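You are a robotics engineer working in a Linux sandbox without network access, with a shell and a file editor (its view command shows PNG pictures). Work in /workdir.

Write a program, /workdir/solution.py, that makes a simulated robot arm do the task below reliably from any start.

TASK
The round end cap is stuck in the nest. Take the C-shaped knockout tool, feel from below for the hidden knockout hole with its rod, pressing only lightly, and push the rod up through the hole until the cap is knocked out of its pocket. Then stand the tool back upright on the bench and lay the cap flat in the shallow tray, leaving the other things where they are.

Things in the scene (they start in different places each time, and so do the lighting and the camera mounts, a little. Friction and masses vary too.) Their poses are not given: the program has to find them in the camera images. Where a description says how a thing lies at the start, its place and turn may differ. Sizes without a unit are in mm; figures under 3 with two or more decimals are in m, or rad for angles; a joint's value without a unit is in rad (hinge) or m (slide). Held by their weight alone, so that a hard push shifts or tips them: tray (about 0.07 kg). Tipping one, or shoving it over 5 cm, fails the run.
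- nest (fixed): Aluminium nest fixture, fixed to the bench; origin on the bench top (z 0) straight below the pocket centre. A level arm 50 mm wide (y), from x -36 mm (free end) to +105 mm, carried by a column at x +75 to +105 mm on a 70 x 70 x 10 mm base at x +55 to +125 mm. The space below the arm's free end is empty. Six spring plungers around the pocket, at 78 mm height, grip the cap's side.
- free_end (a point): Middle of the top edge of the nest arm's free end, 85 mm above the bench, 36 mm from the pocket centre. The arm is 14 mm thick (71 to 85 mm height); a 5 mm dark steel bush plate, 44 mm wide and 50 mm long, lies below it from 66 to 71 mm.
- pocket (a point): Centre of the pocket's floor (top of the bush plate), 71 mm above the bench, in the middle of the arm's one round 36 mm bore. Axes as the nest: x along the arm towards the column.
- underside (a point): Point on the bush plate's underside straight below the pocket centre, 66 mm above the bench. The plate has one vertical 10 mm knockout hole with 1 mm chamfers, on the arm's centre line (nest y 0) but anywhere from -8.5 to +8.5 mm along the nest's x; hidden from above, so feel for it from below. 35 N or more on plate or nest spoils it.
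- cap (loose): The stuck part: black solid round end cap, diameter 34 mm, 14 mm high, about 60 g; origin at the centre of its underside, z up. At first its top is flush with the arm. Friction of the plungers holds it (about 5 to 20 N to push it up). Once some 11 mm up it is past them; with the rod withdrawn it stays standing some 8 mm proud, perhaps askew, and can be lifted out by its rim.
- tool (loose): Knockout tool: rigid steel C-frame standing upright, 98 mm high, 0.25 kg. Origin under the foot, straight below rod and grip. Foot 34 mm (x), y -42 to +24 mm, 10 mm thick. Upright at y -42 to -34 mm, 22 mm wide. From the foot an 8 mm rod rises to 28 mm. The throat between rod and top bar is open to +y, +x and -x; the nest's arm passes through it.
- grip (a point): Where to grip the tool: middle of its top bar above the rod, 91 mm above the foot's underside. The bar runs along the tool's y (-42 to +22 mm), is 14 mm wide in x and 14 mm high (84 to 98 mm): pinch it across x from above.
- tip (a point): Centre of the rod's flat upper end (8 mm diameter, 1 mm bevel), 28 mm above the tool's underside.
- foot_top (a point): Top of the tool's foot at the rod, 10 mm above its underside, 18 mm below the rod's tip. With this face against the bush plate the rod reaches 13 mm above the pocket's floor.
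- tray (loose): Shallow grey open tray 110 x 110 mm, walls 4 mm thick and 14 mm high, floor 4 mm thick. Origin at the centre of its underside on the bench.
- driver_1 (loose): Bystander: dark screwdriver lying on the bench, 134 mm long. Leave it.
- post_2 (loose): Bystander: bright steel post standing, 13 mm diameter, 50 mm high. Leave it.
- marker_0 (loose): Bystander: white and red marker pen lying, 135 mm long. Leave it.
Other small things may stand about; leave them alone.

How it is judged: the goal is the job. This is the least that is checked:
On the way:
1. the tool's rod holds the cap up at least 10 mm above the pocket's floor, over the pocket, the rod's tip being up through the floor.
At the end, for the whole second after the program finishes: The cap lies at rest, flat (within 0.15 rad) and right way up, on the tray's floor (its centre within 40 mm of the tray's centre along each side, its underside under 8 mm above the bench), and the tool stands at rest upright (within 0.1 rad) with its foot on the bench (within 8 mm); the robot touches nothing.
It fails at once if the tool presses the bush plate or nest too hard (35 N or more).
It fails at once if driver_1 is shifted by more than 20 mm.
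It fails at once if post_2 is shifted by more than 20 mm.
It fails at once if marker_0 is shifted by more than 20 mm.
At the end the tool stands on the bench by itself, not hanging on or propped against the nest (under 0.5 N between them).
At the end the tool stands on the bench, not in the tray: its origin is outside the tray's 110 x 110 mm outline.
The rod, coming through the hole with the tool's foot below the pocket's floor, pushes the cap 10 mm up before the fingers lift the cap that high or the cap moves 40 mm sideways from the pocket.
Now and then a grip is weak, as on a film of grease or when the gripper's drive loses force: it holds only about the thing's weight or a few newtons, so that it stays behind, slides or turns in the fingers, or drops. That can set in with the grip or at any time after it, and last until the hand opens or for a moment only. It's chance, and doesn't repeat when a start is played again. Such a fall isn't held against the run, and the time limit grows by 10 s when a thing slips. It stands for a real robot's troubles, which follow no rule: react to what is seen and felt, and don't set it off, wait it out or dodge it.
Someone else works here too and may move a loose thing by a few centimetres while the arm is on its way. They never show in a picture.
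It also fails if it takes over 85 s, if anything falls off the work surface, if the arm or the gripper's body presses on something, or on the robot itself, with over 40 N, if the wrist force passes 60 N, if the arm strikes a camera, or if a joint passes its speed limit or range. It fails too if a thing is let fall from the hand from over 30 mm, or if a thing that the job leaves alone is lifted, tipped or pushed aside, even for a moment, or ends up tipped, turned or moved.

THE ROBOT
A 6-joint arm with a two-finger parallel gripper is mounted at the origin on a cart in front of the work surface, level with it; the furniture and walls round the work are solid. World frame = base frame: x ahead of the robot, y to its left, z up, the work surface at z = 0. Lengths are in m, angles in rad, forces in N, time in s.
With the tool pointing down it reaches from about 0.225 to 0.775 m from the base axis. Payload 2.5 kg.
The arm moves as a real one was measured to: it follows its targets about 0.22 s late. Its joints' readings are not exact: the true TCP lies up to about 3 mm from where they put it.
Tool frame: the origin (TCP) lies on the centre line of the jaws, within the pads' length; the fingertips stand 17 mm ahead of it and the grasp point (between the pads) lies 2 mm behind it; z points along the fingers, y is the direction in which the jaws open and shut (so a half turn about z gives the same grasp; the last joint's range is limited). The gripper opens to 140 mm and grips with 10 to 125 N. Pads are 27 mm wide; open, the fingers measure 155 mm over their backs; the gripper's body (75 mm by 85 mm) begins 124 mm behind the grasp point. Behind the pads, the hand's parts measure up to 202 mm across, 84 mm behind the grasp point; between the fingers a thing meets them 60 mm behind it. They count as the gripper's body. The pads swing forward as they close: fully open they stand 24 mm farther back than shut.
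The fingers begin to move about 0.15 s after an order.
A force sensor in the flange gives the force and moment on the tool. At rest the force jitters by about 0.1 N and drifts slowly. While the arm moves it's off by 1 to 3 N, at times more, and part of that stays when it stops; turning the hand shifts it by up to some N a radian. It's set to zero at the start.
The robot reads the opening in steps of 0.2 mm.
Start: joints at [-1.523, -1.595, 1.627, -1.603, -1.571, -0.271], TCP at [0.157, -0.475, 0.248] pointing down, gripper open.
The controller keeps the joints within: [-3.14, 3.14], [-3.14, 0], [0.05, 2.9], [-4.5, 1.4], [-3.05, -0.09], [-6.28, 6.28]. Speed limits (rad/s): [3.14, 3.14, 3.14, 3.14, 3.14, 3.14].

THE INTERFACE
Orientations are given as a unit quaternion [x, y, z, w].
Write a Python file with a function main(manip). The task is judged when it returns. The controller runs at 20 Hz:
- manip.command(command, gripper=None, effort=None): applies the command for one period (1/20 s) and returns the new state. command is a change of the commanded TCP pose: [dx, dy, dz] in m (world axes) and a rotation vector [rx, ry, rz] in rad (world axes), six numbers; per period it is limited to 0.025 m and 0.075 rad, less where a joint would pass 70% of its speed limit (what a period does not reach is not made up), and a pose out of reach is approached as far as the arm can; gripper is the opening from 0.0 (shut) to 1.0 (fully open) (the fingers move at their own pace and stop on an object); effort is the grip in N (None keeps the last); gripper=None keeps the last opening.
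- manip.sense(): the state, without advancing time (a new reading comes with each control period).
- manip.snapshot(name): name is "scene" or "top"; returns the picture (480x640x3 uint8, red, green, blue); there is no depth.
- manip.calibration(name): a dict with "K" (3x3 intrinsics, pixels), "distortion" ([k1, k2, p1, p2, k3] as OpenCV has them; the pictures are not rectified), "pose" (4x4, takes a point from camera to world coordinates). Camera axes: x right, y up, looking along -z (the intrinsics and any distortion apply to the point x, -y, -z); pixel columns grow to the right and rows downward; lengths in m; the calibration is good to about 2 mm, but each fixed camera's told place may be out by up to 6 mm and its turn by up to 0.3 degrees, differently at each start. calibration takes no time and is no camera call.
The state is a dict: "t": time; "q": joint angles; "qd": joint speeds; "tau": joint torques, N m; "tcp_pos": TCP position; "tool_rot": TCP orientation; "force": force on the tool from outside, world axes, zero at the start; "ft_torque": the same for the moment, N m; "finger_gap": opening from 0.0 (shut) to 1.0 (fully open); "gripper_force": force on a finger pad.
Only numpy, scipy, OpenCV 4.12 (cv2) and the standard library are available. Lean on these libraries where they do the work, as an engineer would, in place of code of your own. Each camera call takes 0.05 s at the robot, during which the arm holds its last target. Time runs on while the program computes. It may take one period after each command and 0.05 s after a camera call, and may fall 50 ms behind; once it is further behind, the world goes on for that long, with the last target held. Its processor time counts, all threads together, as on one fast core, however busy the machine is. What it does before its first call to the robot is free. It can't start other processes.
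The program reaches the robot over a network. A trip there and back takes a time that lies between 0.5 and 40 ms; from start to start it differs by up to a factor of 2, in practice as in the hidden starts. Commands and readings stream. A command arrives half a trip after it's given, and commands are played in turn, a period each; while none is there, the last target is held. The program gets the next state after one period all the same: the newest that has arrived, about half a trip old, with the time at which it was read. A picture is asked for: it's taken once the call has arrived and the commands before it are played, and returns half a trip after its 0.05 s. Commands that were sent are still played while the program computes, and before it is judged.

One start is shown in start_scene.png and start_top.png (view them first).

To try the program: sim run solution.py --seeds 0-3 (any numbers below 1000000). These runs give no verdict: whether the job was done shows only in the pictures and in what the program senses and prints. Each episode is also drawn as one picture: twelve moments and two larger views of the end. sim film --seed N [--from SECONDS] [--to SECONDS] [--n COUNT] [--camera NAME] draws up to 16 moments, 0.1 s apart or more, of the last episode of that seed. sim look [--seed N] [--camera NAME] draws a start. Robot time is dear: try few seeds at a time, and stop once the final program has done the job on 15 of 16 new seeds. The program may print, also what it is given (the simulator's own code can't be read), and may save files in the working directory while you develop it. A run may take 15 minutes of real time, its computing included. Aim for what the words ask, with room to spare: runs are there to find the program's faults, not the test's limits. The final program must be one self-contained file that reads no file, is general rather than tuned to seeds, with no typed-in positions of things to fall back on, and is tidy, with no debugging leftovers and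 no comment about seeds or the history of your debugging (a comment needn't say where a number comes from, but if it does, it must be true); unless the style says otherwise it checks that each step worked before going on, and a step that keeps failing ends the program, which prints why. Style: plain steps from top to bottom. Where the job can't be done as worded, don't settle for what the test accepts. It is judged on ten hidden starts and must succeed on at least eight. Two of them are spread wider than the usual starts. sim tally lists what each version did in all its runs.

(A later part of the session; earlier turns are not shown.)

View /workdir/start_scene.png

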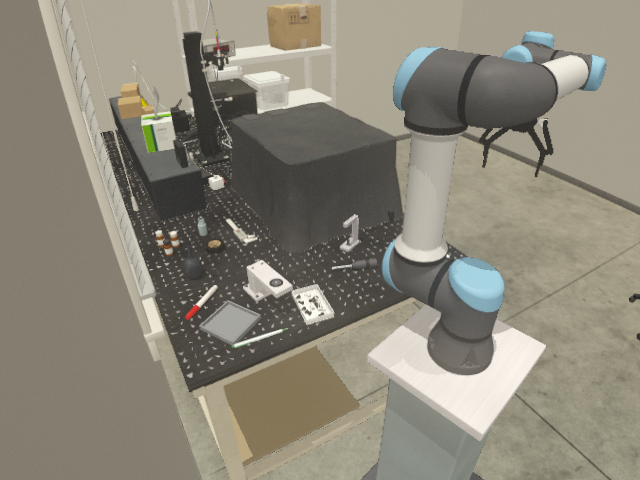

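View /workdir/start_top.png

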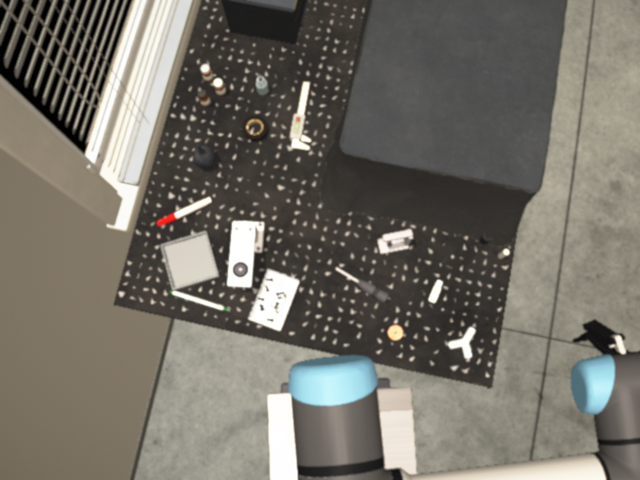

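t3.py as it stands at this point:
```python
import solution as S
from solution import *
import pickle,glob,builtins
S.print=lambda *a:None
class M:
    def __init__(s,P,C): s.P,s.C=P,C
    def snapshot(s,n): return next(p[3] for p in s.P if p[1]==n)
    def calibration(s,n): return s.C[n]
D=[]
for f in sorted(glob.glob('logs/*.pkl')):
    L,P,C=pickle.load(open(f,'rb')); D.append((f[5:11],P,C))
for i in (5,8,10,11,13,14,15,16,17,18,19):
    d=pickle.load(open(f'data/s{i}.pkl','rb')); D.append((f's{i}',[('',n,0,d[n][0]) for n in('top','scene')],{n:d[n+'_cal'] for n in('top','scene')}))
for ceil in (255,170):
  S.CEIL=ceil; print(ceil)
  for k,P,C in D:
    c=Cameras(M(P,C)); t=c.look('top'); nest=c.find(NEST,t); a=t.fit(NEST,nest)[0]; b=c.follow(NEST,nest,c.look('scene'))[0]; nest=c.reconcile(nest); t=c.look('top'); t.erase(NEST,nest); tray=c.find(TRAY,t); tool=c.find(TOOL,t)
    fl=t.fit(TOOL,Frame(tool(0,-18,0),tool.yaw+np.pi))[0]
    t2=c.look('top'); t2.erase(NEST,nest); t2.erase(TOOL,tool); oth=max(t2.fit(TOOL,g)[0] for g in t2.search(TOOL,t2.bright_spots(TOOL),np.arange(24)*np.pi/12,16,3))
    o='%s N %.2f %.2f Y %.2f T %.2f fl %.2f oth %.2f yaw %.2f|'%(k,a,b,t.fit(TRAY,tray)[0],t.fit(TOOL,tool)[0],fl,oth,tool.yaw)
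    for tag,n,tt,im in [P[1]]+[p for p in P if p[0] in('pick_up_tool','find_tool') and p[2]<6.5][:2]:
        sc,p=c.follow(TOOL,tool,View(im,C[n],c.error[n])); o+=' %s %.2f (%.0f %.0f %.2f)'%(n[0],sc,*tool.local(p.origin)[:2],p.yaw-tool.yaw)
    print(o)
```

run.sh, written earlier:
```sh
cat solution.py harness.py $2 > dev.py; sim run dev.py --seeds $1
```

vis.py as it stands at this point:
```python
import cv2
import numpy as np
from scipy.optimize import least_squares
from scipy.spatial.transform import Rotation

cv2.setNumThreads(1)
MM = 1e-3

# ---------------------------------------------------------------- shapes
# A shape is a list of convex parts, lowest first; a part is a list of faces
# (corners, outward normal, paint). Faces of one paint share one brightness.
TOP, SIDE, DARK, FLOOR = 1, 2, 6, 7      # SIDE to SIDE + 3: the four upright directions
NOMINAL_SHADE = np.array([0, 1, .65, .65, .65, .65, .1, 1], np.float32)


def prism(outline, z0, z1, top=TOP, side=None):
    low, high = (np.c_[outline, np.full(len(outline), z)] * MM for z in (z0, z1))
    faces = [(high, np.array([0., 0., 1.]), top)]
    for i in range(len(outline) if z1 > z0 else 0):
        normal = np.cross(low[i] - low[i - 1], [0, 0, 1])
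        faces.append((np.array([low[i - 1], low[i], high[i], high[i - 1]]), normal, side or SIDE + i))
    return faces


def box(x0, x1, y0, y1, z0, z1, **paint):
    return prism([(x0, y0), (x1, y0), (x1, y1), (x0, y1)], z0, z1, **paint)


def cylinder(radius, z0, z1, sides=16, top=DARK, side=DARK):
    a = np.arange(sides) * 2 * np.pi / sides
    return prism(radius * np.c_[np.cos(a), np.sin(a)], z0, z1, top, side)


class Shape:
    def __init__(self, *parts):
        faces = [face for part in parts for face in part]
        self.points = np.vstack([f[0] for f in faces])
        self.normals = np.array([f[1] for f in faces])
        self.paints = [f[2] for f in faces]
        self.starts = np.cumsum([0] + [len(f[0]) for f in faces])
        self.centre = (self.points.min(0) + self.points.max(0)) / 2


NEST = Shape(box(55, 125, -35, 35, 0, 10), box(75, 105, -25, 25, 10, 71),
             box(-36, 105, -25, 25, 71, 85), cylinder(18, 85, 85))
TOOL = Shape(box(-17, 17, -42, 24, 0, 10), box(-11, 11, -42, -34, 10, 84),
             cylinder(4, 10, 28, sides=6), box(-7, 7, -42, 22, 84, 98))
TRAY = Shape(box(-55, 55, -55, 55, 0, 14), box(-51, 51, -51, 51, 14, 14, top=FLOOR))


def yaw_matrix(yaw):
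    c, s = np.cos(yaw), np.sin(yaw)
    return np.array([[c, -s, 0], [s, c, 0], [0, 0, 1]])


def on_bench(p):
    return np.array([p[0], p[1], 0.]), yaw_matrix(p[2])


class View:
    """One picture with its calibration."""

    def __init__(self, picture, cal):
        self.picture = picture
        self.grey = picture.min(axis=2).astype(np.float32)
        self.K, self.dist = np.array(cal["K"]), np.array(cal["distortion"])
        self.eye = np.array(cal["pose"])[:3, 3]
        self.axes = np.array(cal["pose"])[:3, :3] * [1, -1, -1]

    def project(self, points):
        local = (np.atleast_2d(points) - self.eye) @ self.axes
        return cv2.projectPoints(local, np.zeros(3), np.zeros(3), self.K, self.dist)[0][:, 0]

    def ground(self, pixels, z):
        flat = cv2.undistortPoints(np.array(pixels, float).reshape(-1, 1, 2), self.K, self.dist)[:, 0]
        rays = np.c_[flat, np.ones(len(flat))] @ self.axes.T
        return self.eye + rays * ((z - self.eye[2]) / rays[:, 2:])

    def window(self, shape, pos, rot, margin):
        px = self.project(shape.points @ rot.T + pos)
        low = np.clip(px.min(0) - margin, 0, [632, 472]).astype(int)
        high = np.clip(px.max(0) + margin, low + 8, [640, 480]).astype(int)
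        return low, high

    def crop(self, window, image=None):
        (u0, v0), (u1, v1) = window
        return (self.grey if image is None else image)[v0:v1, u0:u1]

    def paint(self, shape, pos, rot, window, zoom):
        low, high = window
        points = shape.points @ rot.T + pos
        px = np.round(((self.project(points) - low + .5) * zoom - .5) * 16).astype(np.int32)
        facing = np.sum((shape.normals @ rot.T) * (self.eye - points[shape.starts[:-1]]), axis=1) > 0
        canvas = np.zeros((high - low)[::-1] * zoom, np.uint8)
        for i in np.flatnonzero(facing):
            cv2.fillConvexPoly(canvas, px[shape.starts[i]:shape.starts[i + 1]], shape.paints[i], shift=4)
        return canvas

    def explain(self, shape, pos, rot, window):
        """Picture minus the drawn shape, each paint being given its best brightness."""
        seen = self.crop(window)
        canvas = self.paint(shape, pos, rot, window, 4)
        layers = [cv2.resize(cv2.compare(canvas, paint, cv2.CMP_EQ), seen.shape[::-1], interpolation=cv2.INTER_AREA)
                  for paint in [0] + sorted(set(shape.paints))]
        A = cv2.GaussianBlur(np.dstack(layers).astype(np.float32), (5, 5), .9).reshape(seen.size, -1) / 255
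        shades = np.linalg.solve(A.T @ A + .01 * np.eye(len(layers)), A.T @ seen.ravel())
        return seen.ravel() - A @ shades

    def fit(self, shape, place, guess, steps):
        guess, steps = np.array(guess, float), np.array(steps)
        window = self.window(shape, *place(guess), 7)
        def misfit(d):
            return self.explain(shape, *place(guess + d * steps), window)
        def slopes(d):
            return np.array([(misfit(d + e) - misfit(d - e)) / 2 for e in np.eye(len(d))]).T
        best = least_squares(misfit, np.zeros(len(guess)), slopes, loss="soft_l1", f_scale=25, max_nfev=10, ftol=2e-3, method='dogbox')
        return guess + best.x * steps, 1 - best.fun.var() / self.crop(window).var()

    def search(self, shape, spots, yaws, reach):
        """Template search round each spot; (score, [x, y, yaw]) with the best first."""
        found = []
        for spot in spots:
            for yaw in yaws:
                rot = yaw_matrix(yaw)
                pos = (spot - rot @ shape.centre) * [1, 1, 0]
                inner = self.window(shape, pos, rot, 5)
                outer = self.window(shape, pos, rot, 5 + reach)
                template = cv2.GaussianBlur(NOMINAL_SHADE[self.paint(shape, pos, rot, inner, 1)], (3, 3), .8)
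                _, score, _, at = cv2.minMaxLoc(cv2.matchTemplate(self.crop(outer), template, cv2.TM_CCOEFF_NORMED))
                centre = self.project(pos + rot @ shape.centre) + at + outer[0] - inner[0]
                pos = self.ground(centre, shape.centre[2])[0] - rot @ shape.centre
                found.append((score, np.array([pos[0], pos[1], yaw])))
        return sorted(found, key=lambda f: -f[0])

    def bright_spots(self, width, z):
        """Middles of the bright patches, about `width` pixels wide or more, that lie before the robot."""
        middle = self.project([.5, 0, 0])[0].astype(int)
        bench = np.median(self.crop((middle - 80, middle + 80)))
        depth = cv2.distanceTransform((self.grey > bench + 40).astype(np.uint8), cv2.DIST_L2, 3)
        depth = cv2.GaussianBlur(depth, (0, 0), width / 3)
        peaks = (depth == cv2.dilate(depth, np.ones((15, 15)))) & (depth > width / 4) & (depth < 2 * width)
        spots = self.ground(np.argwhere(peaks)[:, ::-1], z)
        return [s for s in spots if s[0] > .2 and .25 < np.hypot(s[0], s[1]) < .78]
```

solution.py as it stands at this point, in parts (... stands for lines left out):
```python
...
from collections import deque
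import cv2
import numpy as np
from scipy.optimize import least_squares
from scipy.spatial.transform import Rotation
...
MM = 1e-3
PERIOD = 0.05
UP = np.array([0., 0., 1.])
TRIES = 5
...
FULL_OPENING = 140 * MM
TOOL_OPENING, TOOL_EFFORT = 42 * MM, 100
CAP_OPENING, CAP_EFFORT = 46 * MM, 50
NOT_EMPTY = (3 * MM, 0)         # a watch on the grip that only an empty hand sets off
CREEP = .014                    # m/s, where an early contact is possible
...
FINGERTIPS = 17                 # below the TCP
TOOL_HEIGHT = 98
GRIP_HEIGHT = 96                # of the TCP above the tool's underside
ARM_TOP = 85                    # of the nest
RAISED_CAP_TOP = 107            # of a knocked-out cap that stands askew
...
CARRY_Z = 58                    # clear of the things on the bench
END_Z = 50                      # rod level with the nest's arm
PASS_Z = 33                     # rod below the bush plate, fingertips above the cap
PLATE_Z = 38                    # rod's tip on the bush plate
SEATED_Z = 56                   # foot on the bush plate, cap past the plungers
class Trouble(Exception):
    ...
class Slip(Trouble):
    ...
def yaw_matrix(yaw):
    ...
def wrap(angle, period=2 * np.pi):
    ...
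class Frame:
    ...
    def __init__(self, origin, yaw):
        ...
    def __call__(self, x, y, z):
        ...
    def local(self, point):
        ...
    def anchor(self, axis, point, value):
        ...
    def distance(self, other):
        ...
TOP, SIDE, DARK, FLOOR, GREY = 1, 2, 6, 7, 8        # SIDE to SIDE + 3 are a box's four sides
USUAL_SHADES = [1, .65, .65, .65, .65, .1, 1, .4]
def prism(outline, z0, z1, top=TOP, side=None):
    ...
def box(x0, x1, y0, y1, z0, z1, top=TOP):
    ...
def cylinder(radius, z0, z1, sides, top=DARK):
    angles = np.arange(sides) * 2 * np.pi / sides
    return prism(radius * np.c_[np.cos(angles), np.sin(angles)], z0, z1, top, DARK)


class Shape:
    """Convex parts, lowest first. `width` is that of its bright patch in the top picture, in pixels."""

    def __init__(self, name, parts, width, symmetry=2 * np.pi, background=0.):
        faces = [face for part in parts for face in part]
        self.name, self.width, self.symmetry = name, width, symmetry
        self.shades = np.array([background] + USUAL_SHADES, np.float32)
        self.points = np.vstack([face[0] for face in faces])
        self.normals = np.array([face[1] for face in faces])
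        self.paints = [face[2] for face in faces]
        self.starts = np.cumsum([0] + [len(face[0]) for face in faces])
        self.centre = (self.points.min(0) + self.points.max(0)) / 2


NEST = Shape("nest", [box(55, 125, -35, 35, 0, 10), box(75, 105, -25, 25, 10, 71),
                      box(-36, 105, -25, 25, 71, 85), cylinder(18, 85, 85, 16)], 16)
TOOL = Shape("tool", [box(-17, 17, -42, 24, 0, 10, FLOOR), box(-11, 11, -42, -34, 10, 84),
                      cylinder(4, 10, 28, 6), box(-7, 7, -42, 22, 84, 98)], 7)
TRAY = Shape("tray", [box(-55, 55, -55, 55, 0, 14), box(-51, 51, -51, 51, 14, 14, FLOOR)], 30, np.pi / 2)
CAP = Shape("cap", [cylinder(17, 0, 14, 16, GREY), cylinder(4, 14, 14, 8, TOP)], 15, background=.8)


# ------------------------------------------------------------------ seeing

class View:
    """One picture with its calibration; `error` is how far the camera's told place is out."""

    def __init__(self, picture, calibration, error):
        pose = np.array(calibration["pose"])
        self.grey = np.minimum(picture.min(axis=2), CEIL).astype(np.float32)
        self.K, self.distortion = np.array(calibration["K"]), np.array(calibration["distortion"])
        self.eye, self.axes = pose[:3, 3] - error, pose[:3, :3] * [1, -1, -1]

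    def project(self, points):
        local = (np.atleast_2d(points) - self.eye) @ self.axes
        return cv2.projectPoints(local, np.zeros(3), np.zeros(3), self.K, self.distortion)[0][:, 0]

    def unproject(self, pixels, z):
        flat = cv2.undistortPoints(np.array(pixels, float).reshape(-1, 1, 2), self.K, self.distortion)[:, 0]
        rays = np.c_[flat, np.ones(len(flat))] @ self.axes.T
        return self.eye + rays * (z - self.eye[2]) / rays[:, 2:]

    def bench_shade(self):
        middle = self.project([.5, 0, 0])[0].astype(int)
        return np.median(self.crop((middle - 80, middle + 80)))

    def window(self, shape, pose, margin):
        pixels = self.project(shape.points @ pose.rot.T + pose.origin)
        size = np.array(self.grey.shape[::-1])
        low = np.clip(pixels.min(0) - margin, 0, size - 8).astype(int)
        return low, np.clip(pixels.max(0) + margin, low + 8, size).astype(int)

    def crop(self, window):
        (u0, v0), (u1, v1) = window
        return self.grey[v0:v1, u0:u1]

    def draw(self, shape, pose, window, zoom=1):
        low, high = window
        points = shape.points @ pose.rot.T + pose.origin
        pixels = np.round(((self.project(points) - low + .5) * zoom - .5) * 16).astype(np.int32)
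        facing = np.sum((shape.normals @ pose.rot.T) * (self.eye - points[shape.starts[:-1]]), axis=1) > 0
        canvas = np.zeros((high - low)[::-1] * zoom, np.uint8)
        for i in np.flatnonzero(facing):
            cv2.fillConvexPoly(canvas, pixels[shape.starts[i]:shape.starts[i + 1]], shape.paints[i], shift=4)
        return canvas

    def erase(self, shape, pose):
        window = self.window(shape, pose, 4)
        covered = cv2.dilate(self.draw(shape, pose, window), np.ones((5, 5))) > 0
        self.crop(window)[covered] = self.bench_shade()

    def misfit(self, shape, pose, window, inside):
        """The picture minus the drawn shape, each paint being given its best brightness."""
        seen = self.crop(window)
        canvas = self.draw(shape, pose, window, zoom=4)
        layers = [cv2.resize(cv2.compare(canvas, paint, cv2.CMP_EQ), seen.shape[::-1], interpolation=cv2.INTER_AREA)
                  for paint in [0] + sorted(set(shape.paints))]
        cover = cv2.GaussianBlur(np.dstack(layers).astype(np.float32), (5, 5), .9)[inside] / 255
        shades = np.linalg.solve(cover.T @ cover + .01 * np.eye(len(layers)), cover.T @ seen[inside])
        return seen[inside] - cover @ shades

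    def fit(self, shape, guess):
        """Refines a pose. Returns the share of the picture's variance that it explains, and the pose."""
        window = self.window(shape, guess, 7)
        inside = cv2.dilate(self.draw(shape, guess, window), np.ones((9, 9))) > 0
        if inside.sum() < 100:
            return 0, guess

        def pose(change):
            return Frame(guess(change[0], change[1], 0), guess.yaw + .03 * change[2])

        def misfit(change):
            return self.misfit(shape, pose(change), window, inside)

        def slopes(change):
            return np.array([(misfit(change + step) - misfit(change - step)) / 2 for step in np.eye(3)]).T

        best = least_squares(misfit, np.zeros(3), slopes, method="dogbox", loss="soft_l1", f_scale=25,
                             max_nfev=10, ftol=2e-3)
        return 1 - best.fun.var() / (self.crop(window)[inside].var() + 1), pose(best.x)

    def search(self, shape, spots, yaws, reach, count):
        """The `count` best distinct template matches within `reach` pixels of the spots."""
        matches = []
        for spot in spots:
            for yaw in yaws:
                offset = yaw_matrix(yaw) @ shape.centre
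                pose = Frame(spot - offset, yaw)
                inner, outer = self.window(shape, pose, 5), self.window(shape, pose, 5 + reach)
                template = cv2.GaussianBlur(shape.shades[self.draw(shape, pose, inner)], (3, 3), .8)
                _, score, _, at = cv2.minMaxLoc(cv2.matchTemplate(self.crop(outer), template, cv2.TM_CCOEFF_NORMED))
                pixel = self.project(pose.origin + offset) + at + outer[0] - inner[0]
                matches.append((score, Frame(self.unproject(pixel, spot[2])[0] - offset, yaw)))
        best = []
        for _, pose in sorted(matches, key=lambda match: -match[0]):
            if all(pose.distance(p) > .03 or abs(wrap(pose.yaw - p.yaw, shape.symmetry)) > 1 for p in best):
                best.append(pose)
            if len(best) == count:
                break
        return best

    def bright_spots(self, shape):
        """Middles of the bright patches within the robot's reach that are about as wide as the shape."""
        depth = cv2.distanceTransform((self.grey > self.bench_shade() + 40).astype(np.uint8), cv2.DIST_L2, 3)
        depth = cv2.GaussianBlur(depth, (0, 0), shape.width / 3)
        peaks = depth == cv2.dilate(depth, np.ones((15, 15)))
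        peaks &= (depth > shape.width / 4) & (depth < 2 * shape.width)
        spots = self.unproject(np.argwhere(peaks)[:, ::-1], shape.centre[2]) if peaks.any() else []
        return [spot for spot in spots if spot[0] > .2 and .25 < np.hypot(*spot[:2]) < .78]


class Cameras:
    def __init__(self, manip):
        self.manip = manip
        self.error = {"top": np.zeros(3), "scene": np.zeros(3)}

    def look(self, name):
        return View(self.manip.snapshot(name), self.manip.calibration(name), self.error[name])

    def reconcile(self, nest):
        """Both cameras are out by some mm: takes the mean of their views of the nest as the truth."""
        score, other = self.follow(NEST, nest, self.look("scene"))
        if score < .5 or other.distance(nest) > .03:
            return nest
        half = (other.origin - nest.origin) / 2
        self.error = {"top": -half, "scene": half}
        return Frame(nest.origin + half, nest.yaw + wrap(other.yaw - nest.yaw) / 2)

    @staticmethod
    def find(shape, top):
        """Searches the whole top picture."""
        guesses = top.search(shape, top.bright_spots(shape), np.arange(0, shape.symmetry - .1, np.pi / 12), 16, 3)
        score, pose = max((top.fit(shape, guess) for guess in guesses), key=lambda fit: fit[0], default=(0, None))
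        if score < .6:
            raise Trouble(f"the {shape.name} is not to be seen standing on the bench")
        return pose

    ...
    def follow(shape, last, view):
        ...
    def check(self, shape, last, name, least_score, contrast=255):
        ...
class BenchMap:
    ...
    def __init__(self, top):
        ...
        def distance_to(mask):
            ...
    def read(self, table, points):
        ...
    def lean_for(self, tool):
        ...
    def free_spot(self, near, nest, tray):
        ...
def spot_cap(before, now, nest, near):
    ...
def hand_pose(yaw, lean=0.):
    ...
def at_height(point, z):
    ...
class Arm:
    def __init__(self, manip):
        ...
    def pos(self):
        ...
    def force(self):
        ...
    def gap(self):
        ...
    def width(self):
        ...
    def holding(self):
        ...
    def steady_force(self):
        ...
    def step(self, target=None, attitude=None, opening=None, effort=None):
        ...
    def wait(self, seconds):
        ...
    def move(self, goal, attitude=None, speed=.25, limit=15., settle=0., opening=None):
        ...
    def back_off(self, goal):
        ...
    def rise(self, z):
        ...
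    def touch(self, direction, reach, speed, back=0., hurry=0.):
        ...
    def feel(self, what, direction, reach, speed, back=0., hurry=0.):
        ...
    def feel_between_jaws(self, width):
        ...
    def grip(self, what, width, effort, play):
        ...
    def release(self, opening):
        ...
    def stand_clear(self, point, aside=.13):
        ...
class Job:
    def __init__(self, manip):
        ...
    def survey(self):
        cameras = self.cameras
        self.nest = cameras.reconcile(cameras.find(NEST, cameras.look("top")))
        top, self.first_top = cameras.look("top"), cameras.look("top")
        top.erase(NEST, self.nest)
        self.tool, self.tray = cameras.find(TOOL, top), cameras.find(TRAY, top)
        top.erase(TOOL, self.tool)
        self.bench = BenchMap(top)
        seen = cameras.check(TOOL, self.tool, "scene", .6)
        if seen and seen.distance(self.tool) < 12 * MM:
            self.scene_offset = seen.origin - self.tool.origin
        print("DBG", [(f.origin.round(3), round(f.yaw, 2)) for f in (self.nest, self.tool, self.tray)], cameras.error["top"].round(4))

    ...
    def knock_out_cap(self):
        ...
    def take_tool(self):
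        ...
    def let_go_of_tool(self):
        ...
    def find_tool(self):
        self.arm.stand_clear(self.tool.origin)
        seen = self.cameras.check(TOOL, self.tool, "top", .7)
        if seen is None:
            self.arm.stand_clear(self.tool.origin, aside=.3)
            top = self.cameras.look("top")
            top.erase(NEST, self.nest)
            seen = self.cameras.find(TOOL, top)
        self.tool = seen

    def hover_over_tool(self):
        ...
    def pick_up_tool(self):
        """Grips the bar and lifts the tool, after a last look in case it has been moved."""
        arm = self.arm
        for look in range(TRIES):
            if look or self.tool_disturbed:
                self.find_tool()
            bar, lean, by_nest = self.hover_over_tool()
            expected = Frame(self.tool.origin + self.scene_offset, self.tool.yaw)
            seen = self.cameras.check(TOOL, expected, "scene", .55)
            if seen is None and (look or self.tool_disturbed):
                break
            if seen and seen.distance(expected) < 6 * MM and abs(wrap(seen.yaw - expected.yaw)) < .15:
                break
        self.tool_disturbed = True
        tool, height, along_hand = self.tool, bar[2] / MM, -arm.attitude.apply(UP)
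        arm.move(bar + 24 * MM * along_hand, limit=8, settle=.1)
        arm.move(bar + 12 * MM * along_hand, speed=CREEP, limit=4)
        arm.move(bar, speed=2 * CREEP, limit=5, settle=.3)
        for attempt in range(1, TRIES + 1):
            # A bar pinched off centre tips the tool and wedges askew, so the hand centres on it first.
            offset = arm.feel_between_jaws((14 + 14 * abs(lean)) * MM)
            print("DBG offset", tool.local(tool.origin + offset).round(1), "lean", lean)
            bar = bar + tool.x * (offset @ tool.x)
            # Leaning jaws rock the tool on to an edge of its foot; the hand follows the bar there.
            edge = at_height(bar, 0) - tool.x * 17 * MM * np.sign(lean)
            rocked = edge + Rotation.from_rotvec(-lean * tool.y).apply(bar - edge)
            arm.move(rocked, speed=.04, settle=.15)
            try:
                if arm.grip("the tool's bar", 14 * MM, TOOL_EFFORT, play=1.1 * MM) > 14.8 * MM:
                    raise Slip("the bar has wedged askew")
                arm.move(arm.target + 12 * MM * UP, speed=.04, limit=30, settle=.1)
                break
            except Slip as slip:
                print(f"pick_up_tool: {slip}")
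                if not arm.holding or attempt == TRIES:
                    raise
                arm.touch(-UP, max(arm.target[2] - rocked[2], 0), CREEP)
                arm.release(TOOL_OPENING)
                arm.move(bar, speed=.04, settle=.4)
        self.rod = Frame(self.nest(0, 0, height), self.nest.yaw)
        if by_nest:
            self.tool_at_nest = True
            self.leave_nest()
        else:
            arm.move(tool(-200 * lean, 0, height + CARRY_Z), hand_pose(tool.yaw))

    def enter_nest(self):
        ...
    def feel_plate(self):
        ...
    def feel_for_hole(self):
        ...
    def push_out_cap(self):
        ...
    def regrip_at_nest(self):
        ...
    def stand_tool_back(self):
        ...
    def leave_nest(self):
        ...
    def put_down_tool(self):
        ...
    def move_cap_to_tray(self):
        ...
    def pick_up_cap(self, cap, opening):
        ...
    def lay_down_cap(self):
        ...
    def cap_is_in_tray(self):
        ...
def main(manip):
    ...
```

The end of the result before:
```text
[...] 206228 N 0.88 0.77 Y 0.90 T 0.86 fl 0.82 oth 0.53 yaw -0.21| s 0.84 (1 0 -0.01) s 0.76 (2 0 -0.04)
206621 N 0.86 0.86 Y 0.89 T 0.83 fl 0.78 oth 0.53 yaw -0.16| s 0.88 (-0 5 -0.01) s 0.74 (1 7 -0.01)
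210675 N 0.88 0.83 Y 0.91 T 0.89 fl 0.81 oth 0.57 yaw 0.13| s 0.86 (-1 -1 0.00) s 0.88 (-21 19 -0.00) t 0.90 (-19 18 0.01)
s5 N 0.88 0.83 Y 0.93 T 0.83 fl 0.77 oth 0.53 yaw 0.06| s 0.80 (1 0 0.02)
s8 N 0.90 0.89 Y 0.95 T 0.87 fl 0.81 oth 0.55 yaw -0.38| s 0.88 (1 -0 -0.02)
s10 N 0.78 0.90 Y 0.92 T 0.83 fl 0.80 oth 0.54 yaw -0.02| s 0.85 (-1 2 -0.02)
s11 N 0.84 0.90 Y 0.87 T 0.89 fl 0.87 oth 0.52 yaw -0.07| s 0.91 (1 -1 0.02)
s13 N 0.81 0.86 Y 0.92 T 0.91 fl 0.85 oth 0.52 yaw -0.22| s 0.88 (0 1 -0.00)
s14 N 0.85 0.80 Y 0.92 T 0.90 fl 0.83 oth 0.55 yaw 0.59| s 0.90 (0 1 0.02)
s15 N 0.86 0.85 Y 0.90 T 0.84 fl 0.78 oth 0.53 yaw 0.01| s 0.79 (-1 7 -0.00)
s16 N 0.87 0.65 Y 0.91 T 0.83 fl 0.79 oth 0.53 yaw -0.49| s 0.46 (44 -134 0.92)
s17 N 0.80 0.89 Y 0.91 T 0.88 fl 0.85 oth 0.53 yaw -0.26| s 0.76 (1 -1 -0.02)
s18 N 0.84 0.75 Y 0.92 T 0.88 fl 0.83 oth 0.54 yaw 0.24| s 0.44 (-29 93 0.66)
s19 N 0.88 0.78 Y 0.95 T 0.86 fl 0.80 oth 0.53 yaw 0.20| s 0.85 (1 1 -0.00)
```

```bash
cd /workdir; cat > t4.py <<'E'
exec(open('t3.py').read().split('for ceil')[0])
T2=Shape("tool", [box(-17, 17, -42, 24, 0, 10), box(-11, 11, -42, -34, 10, 84),cylinder(4, 10, 28, 6), box(-7, 7, -42, 22, 84, 98)], 7)
def ncc(v,sh,p,w):
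    tpl=cv2.resize(sh.shades[v.draw(sh,p,w,4)],tuple(w[1]-w[0]),interpolation=cv2.INTER_AREA)
    return np.corrcoef(cv2.GaussianBlur(tpl,(5,5),.9).ravel(),v.crop(w).ravel())[0,1]
for k,P,C in D:
    c=Cameras(M(P,C)); nest=c.reconcile(c.find(NEST,c.look('top'))); t=c.look('top'); t.erase(NEST,nest); tool=c.find(TOOL,t); sv=c.look('scene')
    if abs(tool.yaw)>1.6: tool=Frame(tool(0,-18,0),tool.yaw+np.pi)
    o=k
    for v in (t,sv):
      for sh in (TOOL,T2):
        a,pa=v.fit(sh,tool); b,pb=v.fit(sh,Frame(tool(0,-18,0),tool.yaw+np.pi)); o+='  %.2f %+.2f'%(a,a-b)
      w=v.window(TOOL,pa,4); o+=' ncc %+.2f |'%(ncc(v,TOOL,pa,w)-ncc(v,TOOL,pb,w))
    print(o)
E
python3 t4.py
```

```text
178248  0.93 +0.07  0.93 +0.09 ncc +0.05 |  0.47 +0.08  0.46 +0.09 ncc +0.15 |
183159  0.94 +0.09  0.94 +0.09 ncc +0.05 |  0.90 +0.26  0.90 +0.26 ncc +0.20 |
185237  0.82 +0.07  0.80 +0.09 ncc +0.05 |  0.81 +0.18  0.77 +0.17 ncc +0.17 |
186064  0.96 +0.09  0.96 +0.11 ncc +0.06 |  0.90 +0.32  0.90 +0.33 ncc +0.27 |
187540  0.96 +0.06  0.96 +0.07 ncc +0.06 |  0.90 +0.41  0.90 +0.41 ncc +0.30 |
188427  0.93 +0.07  0.92 +0.11 ncc +0.07 |  0.35 -0.43  0.35 -0.41 ncc +1.12 |
190310  0.93 +0.07  0.93 +0.09 ncc +0.06 |  0.85 +0.30  0.85 +0.31 ncc +0.23 |
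192622  0.84 +0.00  0.78 +0.08 ncc +0.09 |  0.54 +0.18  0.51 +0.20 ncc +0.29 |
202758  0.84 -0.02  0.81 +0.03 ncc +0.04 |  0.83 +0.12  0.82 +0.10 ncc +0.06 |
203229  0.89 +0.02  0.89 +0.03 ncc +0.00 |  0.07 -0.00  0.07 -0.00 ncc +0.03 |
204038  0.85 +0.00  0.75 +0.08 ncc +0.07 |  0.83 +0.33  0.81 +0.36 ncc +0.26 |
204261  0.87 +0.05  0.86 +0.09 ncc +0.06 |  0.86 +0.33  0.86 +0.34 ncc +0.24 |
205358  0.89 +0.11  0.83 +0.15 ncc +0.05 |  0.84 +0.20  0.81 +0.22 ncc +0.20 |
205560  0.83 +0.09  0.81 +0.11 ncc +0.04 |  0.84 +0.21  0.82 +0.21 ncc +0.20 |
206228  0.91 +0.05  0.89 +0.09 ncc +0.07 |  0.86 +0.21  0.85 +0.23 ncc +0.20 |
206621  0.91 +0.09  0.90 +0.11 ncc +0.07 |  0.89 +0.24  0.88 +0.26 ncc +0.21 |
210675  0.93 +0.09  0.92 +0.10 ncc +0.05 |  0.88 +0.28  0.87 +0.28 ncc +0.25 |
s5  0.91 +0.12  0.90 +0.14 ncc +0.06 |  0.84 +0.19  0.82 +0.19 ncc +0.16 |
s8  0.91 +0.10  0.90 +0.13 ncc +0.06 |  0.88 +0.21  0.86 +0.23 ncc +0.18 |
s10  0.89 +0.09  0.88 +0.10 ncc +0.06 |  0.85 +0.23  0.84 +0.24 ncc +0.23 |
s11  0.94 +0.03  0.94 +0.05 ncc +0.05 |  0.92 +0.40  0.92 +0.41 ncc +0.32 |
s13  0.93 +0.10  0.91 +0.12 ncc +0.05 |  0.89 +0.23  0.88 +0.25 ncc +0.23 |
s14  0.96 +0.08  0.96 +0.08 ncc +0.05 |  0.92 +0.18  0.92 +0.19 ncc +0.10 |
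s15  0.90 +0.10  0.89 +0.12 ncc +0.06 |  0.83 +0.23  0.82 +0.24 ncc +0.21 |
s16  0.90 +0.08  0.88 +0.12 ncc +0.06 |  0.29 +0.09  0.28 +0.04 ncc +0.27 |
s17  0.87 +0.02  0.84 +0.07 ncc +0.07 |  0.78 +0.24  0.77 +0.26 ncc +0.24 |
s18  0.93 +0.06  0.93 +0.06 ncc +0.02 |  0.25 -0.11  0.23 +0.10 ncc +0.11 |
s19  0.91 +0.11  0.90 +0.12 ncc +0.04 |  0.86 +0.23  0.85 +0.22 ncc +0.24 |
```

```bash
cd /workdir; python3 - <<'E'
s=open('solution.py').read()
def rep(a,b,n=1):
    global s
    assert s.count(a)>=1,a
    s=s.replace(a,b)
rep("[box(-17, 17, -42, 24, 0, 10, FLOOR), ","[box(-17, 17, -42, 24, 0, 10), ")
rep("self.grey = np.minimum(picture.min(axis=2), CEIL).astype(np.float32)","self.grey = picture.min(axis=2).astype(np.float32)")
rep("\nCEIL=255","")
rep('''    def find(shape, top):
        """Searches the whole top picture."""''','''    def find(shape, top, likely_yaw=None):
        """Searches the whole top picture. `likely_yaw` settles a near tie between a pose and its half turn."""
        def merit(fit):
            return fit[0] + (0 if likely_yaw is None else .02 * np.cos(fit[1].yaw - likely_yaw))
''')
rep("key=lambda fit: fit[0], default","key=merit, default")
rep("cameras.find(TOOL, top), ","cameras.find(TOOL, top, self.nest.yaw), ")
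rep("self.cameras.find(TOOL, top)\n","self.cameras.find(TOOL, top, self.tool.yaw)\n")
rep('"top", .7)','"top", .65)'); rep('expected, "scene", .55)','expected, "scene", .62)')
open('solution.py','w').write(s)
E
sed -i 's/(255,170)/(255,)/' t3.py; python3 t3.py | cut -c1-150 | head -20; sh run.sh 27-34 | grep -v "drawn\|printed\|tight\|check tray top"
```

```text
255
178248 N 0.92 0.79 Y 0.93 T 0.93 fl 0.84 oth 0.46 yaw -0.50| s 0.46 (-2 0 -0.06) s 0.53 (-10 -18 0.38) t 0.91 (-12 -20 0.00)
183159 N 0.90 0.80 Y 0.91 T 0.94 fl 0.85 oth 0.48 yaw 0.26| s 0.90 (4 5 -0.01) s 0.84 (6 3 -0.01)
185237 N 0.93 0.86 Y 0.93 T 0.80 fl 0.71 oth 0.47 yaw -0.03| s 0.78 (1 0 0.00) t 0.80 (-0 -0 -0.01) s 0.69 (1 -1 -0.00)
186064 N 0.88 0.90 Y 0.87 T 0.96 fl 0.85 oth 0.49 yaw 0.16| s 0.90 (-1 1 -0.01) s 0.90 (-1 1 -0.00)
187540 N 0.95 0.89 Y 0.86 T 0.95 fl 0.89 oth 0.56 yaw -0.00| s 0.90 (-0 1 0.00) s 0.88 (22 18 -0.03) t 0.95 (21 16 -0.01)
188427 N 0.94 0.90 Y 0.93 T 0.92 fl 0.80 oth 0.48 yaw -0.46| s 0.43 (-8 -39 0.79) s 0.48 (-85 32 0.83) t 0.92 (0 0 0.00)
190310 N 0.89 0.80 Y 0.88 T 0.93 fl 0.83 oth 0.45 yaw -0.06| s 0.86 (-2 6 -0.01) t 0.93 (0 0 0.00) s 0.68 (15 -1 -0.01)
192622 N 0.94 0.86 Y 0.94 T 0.78 fl 0.70 oth 0.48 yaw -0.19| s 0.51 (-1 0 -0.03) s 0.53 (-30 8 0.13) t 0.70 (-30 13 -0.01)
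202758 N 0.94 0.80 Y 0.94 T 0.81 fl 0.78 oth 0.51 yaw 0.58| s 0.81 (-0 -1 0.01) s 0.82 (-35 3 -0.00) t 0.80 (-34 5 -0.02)
203229 N 0.95 0.78 Y 0.92 T 0.88 fl 0.86 oth 0.49 yaw 0.38| s 0.45 (-7 -204 0.16) s 0.53 (-32 145 0.19) t 0.88 (-0 0 0.00)
204038 N 0.93 0.83 Y 0.88 T 0.76 fl 0.68 oth 0.48 yaw 0.17| s 0.81 (-1 2 0.02) t 0.75 (-0 -0 -0.00) s 0.75 (-1 1 0.03)
204261 N 0.89 0.81 Y 0.78 T 0.86 fl 0.77 oth 0.48 yaw 0.20| s 0.86 (-1 3 0.01) t 0.85 (-0 -0 0.00) s 0.81 (-2 5 -0.01)
205358 N 0.86 0.78 Y 0.87 T 0.83 fl 0.68 oth 0.52 yaw -0.16| s 0.81 (-3 3 0.01) s 0.68 (-2 3 -0.03)
205560 N 0.94 0.86 Y 0.94 T 0.81 fl 0.70 oth 0.48 yaw -0.07| s 0.82 (2 -1 0.00) t 0.84 (-14 20 0.01) s 0.75 (-11 18 -0.00)
206228 N 0.94 0.83 Y 0.91 T 0.89 fl 0.81 oth 0.48 yaw -0.23| s 0.85 (0 -1 0.01) s 0.74 (1 -1 -0.03)
206621 N 0.92 0.88 Y 0.91 T 0.90 fl 0.79 oth 0.52 yaw -0.17| s 0.88 (-1 5 0.02) s 0.71 (-0 6 -0.01)
210675 N 0.95 0.85 Y 0.91 T 0.92 fl 0.82 oth 0.62 yaw 0.13| s 0.87 (-1 -0 -0.00) s 0.86 (-21 18 0.00) t 0.93 (-19 18 0.00)
s5 N 0.95 0.87 Y 0.94 T 0.91 fl 0.76 oth 0.53 yaw 0.07| s 0.84 (1 -1 0.02)
s8 N 0.94 0.88 Y 0.95 T 0.90 fl 0.77 oth 0.49 yaw -0.36| s 0.86 (2 -1 -0.03)
seed 27: ran (55.56 s, 1.41 s of it while the program computed)
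  peaks (forces smoothed over 0.04 s; joint_speed as a share of its limit): {'wrist_N': 12.75, 'joint_speed': 0.38}; upsets: ['tool was moved 32 mm at 2.3 s']
    log 192622
      0.0 DBG check tool scene 0.52 [-1.1  0.7  0. ] -0.05
      0.0 DBG [(array([ 0.486,  0.176, -0.   ]), -0.11), (array([ 0.425, -0.292, -0.   ]), -0.19), (array([ 0.48 ,  0.394, -0.   ]), 0.16)] [ 0.0035 -0.0046 -0.    ]
      3.1 DBG check tool scene 0.54 [-30.2   9.6   0. ] 0.07
      4.3 DBG check tool top 0.7 [-30.1  12.6   0. ] -0.0
      5.5 DBG check tool scene 0.53 [-125.6    2.9    0. ] 0.71
      8.6 DBG offset [0. 0. 0.] lean 0
      9.2 DBG grip the tool's bar 14.1 [0.  0.3 1.1] yield 0.0
     15.5 DBG x [-38.4  -8.   49.7] aside -3.9
     19.6 DBG y [-13.2   9.8  32.7]
     19.6 DBG nest y shift -3.1
     21.7 DBG z [-13.2  -0.   38.6]
     26.4 DBG hole 7.9 38.5
     30.7 DBG seat [ 7.9 -0.  56.2] [ 1.7 -0.2 -5.7] peak 6.3
     38.0 DBG down [ 0.497  0.065 -0.   ] 0.2
     40.2 DBG check tool top 0.72 [-0.9  0.4 -0. ] -0.01
     45.0 DBG top 0.3
     46.1 DBG grip the cap 33.5 [-0.4  2.3  0.9] yield -1.8
     48.5 DBG check tray scene 0.84 [ 4.4 -1.3  0. ] 0.0
     51.4 DBG tray [ 0. -0. 37.]
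     53.9 DBG in tray 0.83 0.96 [8.  0.8 4. ] 72.0
     53.9 Done: the cap lies in the tray and the tool stands on the bench.
seed 28: ran (50.17 s, 1.17 s of it while the program computed)
  peaks (forces smoothed over 0.04 s; joint_speed as a share of its limit): {'wrist_N': 13.6, 'joint_speed': 0.44}
    log 175673
      0.0 DBG check tool scene 0.84 [-1.2  5.4  0. ] 0.02
      0.0 DBG [(array([ 0.459,  0.18 , -0.   ]), -0.28), (array([ 0.484, -0.102, -0.   ]), 0.54), (array([ 0.558,  0.378, -0.   ]), 1.38)] [ 0.005  -0.0007 -0.    ]
      3.4 DBG check tool scene 0.83 [-0.1 -1.   0. ] 0.03
      6.3 DBG offset [0. 0. 0.] lean 0.2
      7.4 DBG grip the tool's bar 14.1 [0.4 0.2 0.8] yield 0.0
     14.1 DBG x [-31.   -8.   49.8] aside -11.0
     18.5 DBG y [-13.2  14.3  32.7]
     18.5 DBG nest y shift -5.6
     20.6 DBG z [-13.2  -0.1  38.6]
     22.2 DBG hole -7.3 38.4
     26.6 DBG seat [-7.7 -0.1 56.1] [ 0.5  0.4 -6.6] peak 6.9
     33.5 DBG down [ 0.473  0.06  -0.   ] 0.2
     35.8 DBG check tool top 0.95 [-8.7 -4.1  0. ] 0.0
     40.6 DBG top 0.4
     41.1 DBG grip the cap 33.2 [-0.7 -0.4  1.1] yield 0.0
     43.6 DBG check tray scene 0.85 [-2.3 -4.5  0. ] -0.02
     46.0 DBG tray [-0.  -0.  41.3]
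     48.5 DBG in tray 0.78 0.96 [ 1.4 24.   4. ] 100.0
     48.5 Done: the cap lies in the tray and the tool stands on the bench.
seed 29: ran (50.3 s, 1.4 s of it while the program computed)
  peaks (forces smoothed over 0.04 s; joint_speed as a share of its limit): {'wrist_N': 14.37, 'joint_speed': 0.35}
    log 203909
      0.0 DBG check tool scene 0.84 [-2.1 -0.9  0. ] -0.02
      0.0 DBG [(array([ 0.43 ,  0.161, -0.   ]), -0.14), (array([ 0.485, -0.223, -0.   ]), 0.59), (array([ 0.519,  0.335, -0.   ]), 0.21)] [-0.0057  0.0044 -0.    ]
      3.4 DBG check tool scene 0.81 [ 0. -3.  0.] -0.03
      6.3 DBG offset [0. 0. 0.] lean 0.2
      7.3 DBG grip the tool's bar 14.0 [-0.4 -0.5  0.7] yield 0.0
     13.4 DBG x [-39.9  -8.   49.7] aside -1.5
     17.6 DBG y [-13.1  11.8  32.8]
     17.6 DBG nest y shift 1.3
     19.8 DBG z [-13.2  -0.   38.6]
     21.7 DBG hole -5.4 38.5
     26.1 DBG seat [-5.8 -0.1 56.1] [ 0.8  0.1 -5.3] peak 5.3
     33.4 DBG down [ 0.482 -0.033 -0.   ] 0.3
     35.5 DBG check tool top 0.91 [ 0.  -0.5  0. ] -0.0
     40.3 DBG top 0.4
     41.4 DBG grip the cap 33.4 [1.2 2.1 2.4] yield -2.7
     43.7 DBG check tray scene 0.77 [2.8 1.7 0. ] -0.01
     46.1 DBG tray [-0.   0.  41.7]
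     48.6 DBG in tray 0.82 0.94 [-2.1 -0.3  4. ] 99.0
     48.6 Done: the cap lies in the tray and the tool stands on the bench.
seed 30: ran (51.62 s, 1.06 s of it while the program computed)
  peaks (forces smoothed over 0.04 s; joint_speed as a share of its limit): {'wrist_N': 15.43, 'joint_speed': 0.29}
    log 170611
      0.0 DBG check tool scene 0.84 [-1.3 -2.5  0. ] 0.0
      0.0 DBG [(array([ 0.466,  0.084, -0.   ]), 0.05), (array([ 0.452, -0.241, -0.   ]), 0.09), (array([ 0.509,  0.254, -0.   ]), 0.07)] [-0.0041 -0.0017 -0.    ]
      3.0 DBG check tool scene 0.82 [0. 0. 0.] 0.0
      6.2 DBG offset [-1.8  0.   0. ] lean 0
      6.8 DBG grip the tool's bar 14.1 [-0.   0.4 -0.4] yield 0.0
     12.8 DBG x [-37.3  -7.9  49.7] aside -2.8
     16.9 DBG y [-13.2  11.4  32.8]
     16.9 DBG nest y shift -0.4
     19.0 DBG z [-13.2   0.1  38.1]
     23.0 DBG hole 5.1 38.5
     27.3 DBG seat [ 5.1  0.1 55.9] [ 1.9  0.3 -5.9] peak 6.6
     34.3 DBG down [ 0.471 -0.022 -0.   ] 0.8
     36.5 DBG check tool top 0.77 [-2.9 -0.1  0. ] 0.02
     41.3 DBG top 0.4
     42.5 DBG grip the cap 33.4 [-1.3  2.9  1.3] yield -3.4
     44.7 DBG check tray scene 0.82 [ 2.6 -0.6  0. ] -0.01
     47.6 DBG tray [ 0.   0.  36.9]
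     50.0 DBG in tray 0.78 0.92 [ 2.9 -1.6  4. ] 95.0
     50.0 Done: the cap lies in the tray and the tool stands on the bench.
seed 31: ran (55.11 s, 1.54 s of it while the program computed)
  peaks (forces smoothed over 0.04 s; joint_speed as a share of its limit): {'wrist_N': 11.97, 'joint_speed': 0.26}; upsets: ['tool was moved 18 mm at 2.6 s']
    log 175310
      0.0 DBG check tool scene 0.83 [ 1.6 -2.4  0. ] 0.0
      0.0 DBG [(array([ 0.563,  0.087, -0.   ]), -0.02), (array([ 0.475, -0.268, -0.   ]), 0.13), (array([ 0.51 ,  0.388, -0.   ]), -0.13)] [ 0.0027  0.0017 -0.    ]
      3.2 DBG check tool scene 0.79 [ 2.  18.7  0. ] -0.01
      4.5 DBG check tool top 0.8 [ 2.9 17.1  0. ] 0.0
      5.8 DBG check tool scene 0.78 [-0.5  1.   0. ] 0.01
      8.9 DBG offset [-4.6  0.  -0.9] lean 0.2
     10.3 DBG grip the tool's bar 14.1 [-0.6  0.3  0.7] yield 0.0
     15.5 DBG x [-44.   -8.   49.6] aside 0.3
     19.5 DBG y [-13.2   9.7  32.8]
     19.5 DBG nest y shift 1.1
     22.3 DBG z [-13.2   0.   41.3]
     26.1 DBG hole 3.5 38.6
     30.4 DBG seat [ 3.2  0.1 56. ] [ 1.7  0.4 -6.7] peak 6.7
     37.1 DBG down [ 0.483 -0.016 -0.   ] 0.7
     39.3 DBG check tool top 0.87 [4.2 1.  0. ] -0.03
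     44.1 DBG top 0.3
     44.7 DBG grip the cap 33.1 [-0.8 -0.6  1. ] yield 0.0
     47.5 DBG check tray scene 0.69 [ 1.5 -0.6  0. ] 0.0
     50.9 DBG tray [ 0.1  0.  31.5]
     53.4 DBG in tray 0.81 0.96 [6.5 0.6 4. ] 81.0
     53.4 Done: the cap lies in the tray and the tool stands on the bench.
seed 32: ran (54.22 s, 1.51 s of it while the program computed)
  peaks (forces smoothed over 0.04 s; joint_speed as a share of its limit): {'wrist_N': 12.24, 'joint_speed': 0.27}
    log 198178
      0.0 DBG check tool scene 0.88 [ 0.4 -0.5  0. ] 0.02
      0.0 DBG [(array([ 0.529,  0.123, -0.   ]), -0.11), (array([ 0.443, -0.261, -0.   ]), 0.14), (array([ 0.57 ,  0.358, -0.   ]), -0.05)] [ 0.002   0.0055 -0.    ]
      3.5 DBG check tool scene 0.69 [ 1.3 -2.4  0. ] 0.02
      6.6 DBG offset [-2.8 -0.   0. ] lean 0
      7.4 DBG grip the tool's bar 14.0 [-0.3 -0.3  0.5] yield 0.0
     13.6 DBG x [-37.2  -8.   49.7] aside -3.3
     17.6 DBG y [-13.2   9.4  32.7]
     17.6 DBG nest y shift -2.9
     21.1 DBG z [-13.3  -0.   43.9]
     24.8 DBG hole 3.1 38.5
     29.0 DBG seat [ 2.9  0.  55.7] [ 1.9  0.8 -6.6] peak 6.6
     35.9 DBG down [ 0.483 -0.014 -0.   ] 1.6
     38.1 DBG check tool top 0.85 [-3.8  1.6  0. ] 0.01
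     42.8 DBG top 0.4
     43.8 DBG grip the cap 33.1 [-1.7 -2.7  1.1] yield 1.0
     46.3 DBG check tray scene 0.7 [ 0.3 -0.3  0. ] -0.01
     50.0 DBG tray [-0.  -0.  28.9]
     52.6 DBG in tray 0.81 0.96 [-1.5  4.9  4. ] 73.0
     52.6 Done: the cap lies in the tray and the tool stands on the bench.
seed 33: ran (57.54 s, 1.59 s of it while the program computed)
  peaks (forces smoothed over 0.04 s; joint_speed as a share of its limit): {'wrist_N': 12.32, 'joint_speed': 0.37}; upsets: ['tool was moved 18 mm at 2.8 s']
    log 205171
      0.0 DBG check tool scene 0.8 [-0.4  1.9  0. ] -0.0
      0.0 DBG [(array([ 0.556,  0.116, -0.   ]), -0.16), (array([ 0.426, -0.137, -0.   ]), -0.14), (array([ 0.552,  0.368, -0.   ]), 0.17)] [ 0.0031  0.0037 -0.    ]
      3.4 DBG check tool scene 0.77 [17.5  5.3  0. ] -0.0
      4.7 DBG check tool top 0.87 [15.9  5.1  0. ] -0.0
      6.0 DBG check tool scene 0.76 [2.3 0.5 0. ] -0.07
      9.0 DBG offset [-5.8  0.   0. ] lean 0
      9.9 DBG grip the tool's bar 14.6 [-1.   0.3 -0.5] yield 0.0
     14.9 DBG x [-42.8  -8.   49.6] aside 4.5
     18.8 DBG y [-13.2   9.1  32.7]
     18.8 DBG nest y shift 4.6
     20.6 DBG z [-13.2  -0.   37. ]
     24.0 DBG hole 2.0 38.7
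     28.2 DBG seat [ 1.6 -0.  55.2] [ 1.   0.5 -8.4] peak 8.4
     34.7 DBG down [ 0.473  0.027 -0.   ] 2.4
     36.9 DBG check tool top 0.87 [3.9 0.3 0. ] 0.02
     41.7 DBG top 0.4
     42.2 DBG grip the cap 33.2 [0.3 0.7 0.5] yield 0.0
     43.4 move_cap_to_tray: the grip gave way (width 33.4 mm, 12 N)
     46.8 DBG top 0.4
     47.4 DBG grip the cap 33.1 [0.3 0.4 0.4] yield 0.0
     49.9 DBG check tray scene 0.77 [ 3.  -0.3  0. ] 0.01
     53.3 DBG tray [ 0.  -0.  32.1]
     55.9 DBG in tray 0.76 0.89 [ 3.3 -6.1  4. ] 68.0
     55.9 Done: the cap lies in the tray and the tool stands on the bench.
seed 34: ran (50.15 s, 1.93 s of it while the program computed)
  peaks (forces smoothed over 0.04 s; joint_speed as a share of its limit): {'wrist_N': 18.86, 'joint_speed': 0.27}
    log 204591
      0.0 DBG check tool scene 0.84 [ 1.  -0.9  0. ] 0.02
      0.0 DBG [(array([ 0.522,  0.173, -0.   ]), 0.09), (array([ 0.473, -0.121, -0.   ]), 0.23), (array([ 0.474,  0.263, -0.   ]), 0.25)] [-0.0033 -0.0038 -0.    ]
      3.7 DBG check tool scene 0.82 [-0.2  0.   0. ] 0.03
      6.8 DBG offset [ 2.8  0.  -0. ] lean 0
      7.6 DBG grip the tool's bar 14.1 [-0.7  0.6  1.4] yield 0.0
     13.1 DBG x [-38.3  -8.   49.7] aside 2.7
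     17.1 DBG y [-13.2  10.3  32.7]
     17.1 DBG nest y shift 4.0
     19.2 DBG z [-13.2   0.   38.4]
     22.3 DBG hole 0.4 38.6
     26.6 DBG seat [ 0.1  0.  56.1] [ 0.7  0.9 -5.5] peak 6.3
     33.5 DBG down [ 0.483  0.067 -0.   ] 0.4
     35.7 DBG check tool top 0.77 [-1.4 -0.2 -0. ] 0.0
     39.0 DBG top 14.3
     39.4 move_cap_to_tray: a finger landed on the cap
     41.3 DBG top 14.4
     41.7 move_cap_to_tray: a finger landed on the cap
     43.7 DBG top 14.4
     44.1 move_cap_to_tray: a finger landed on the cap
     46.0 DBG top 14.4
     46.4 move_cap_to_tray: a finger landed on the cap
     48.3 DBG top 14.4
     48.7 move_cap_to_tray: a finger landed on the cap
     48.7 Giving up: move_cap_to_tray failed 5 times.
8 run
```

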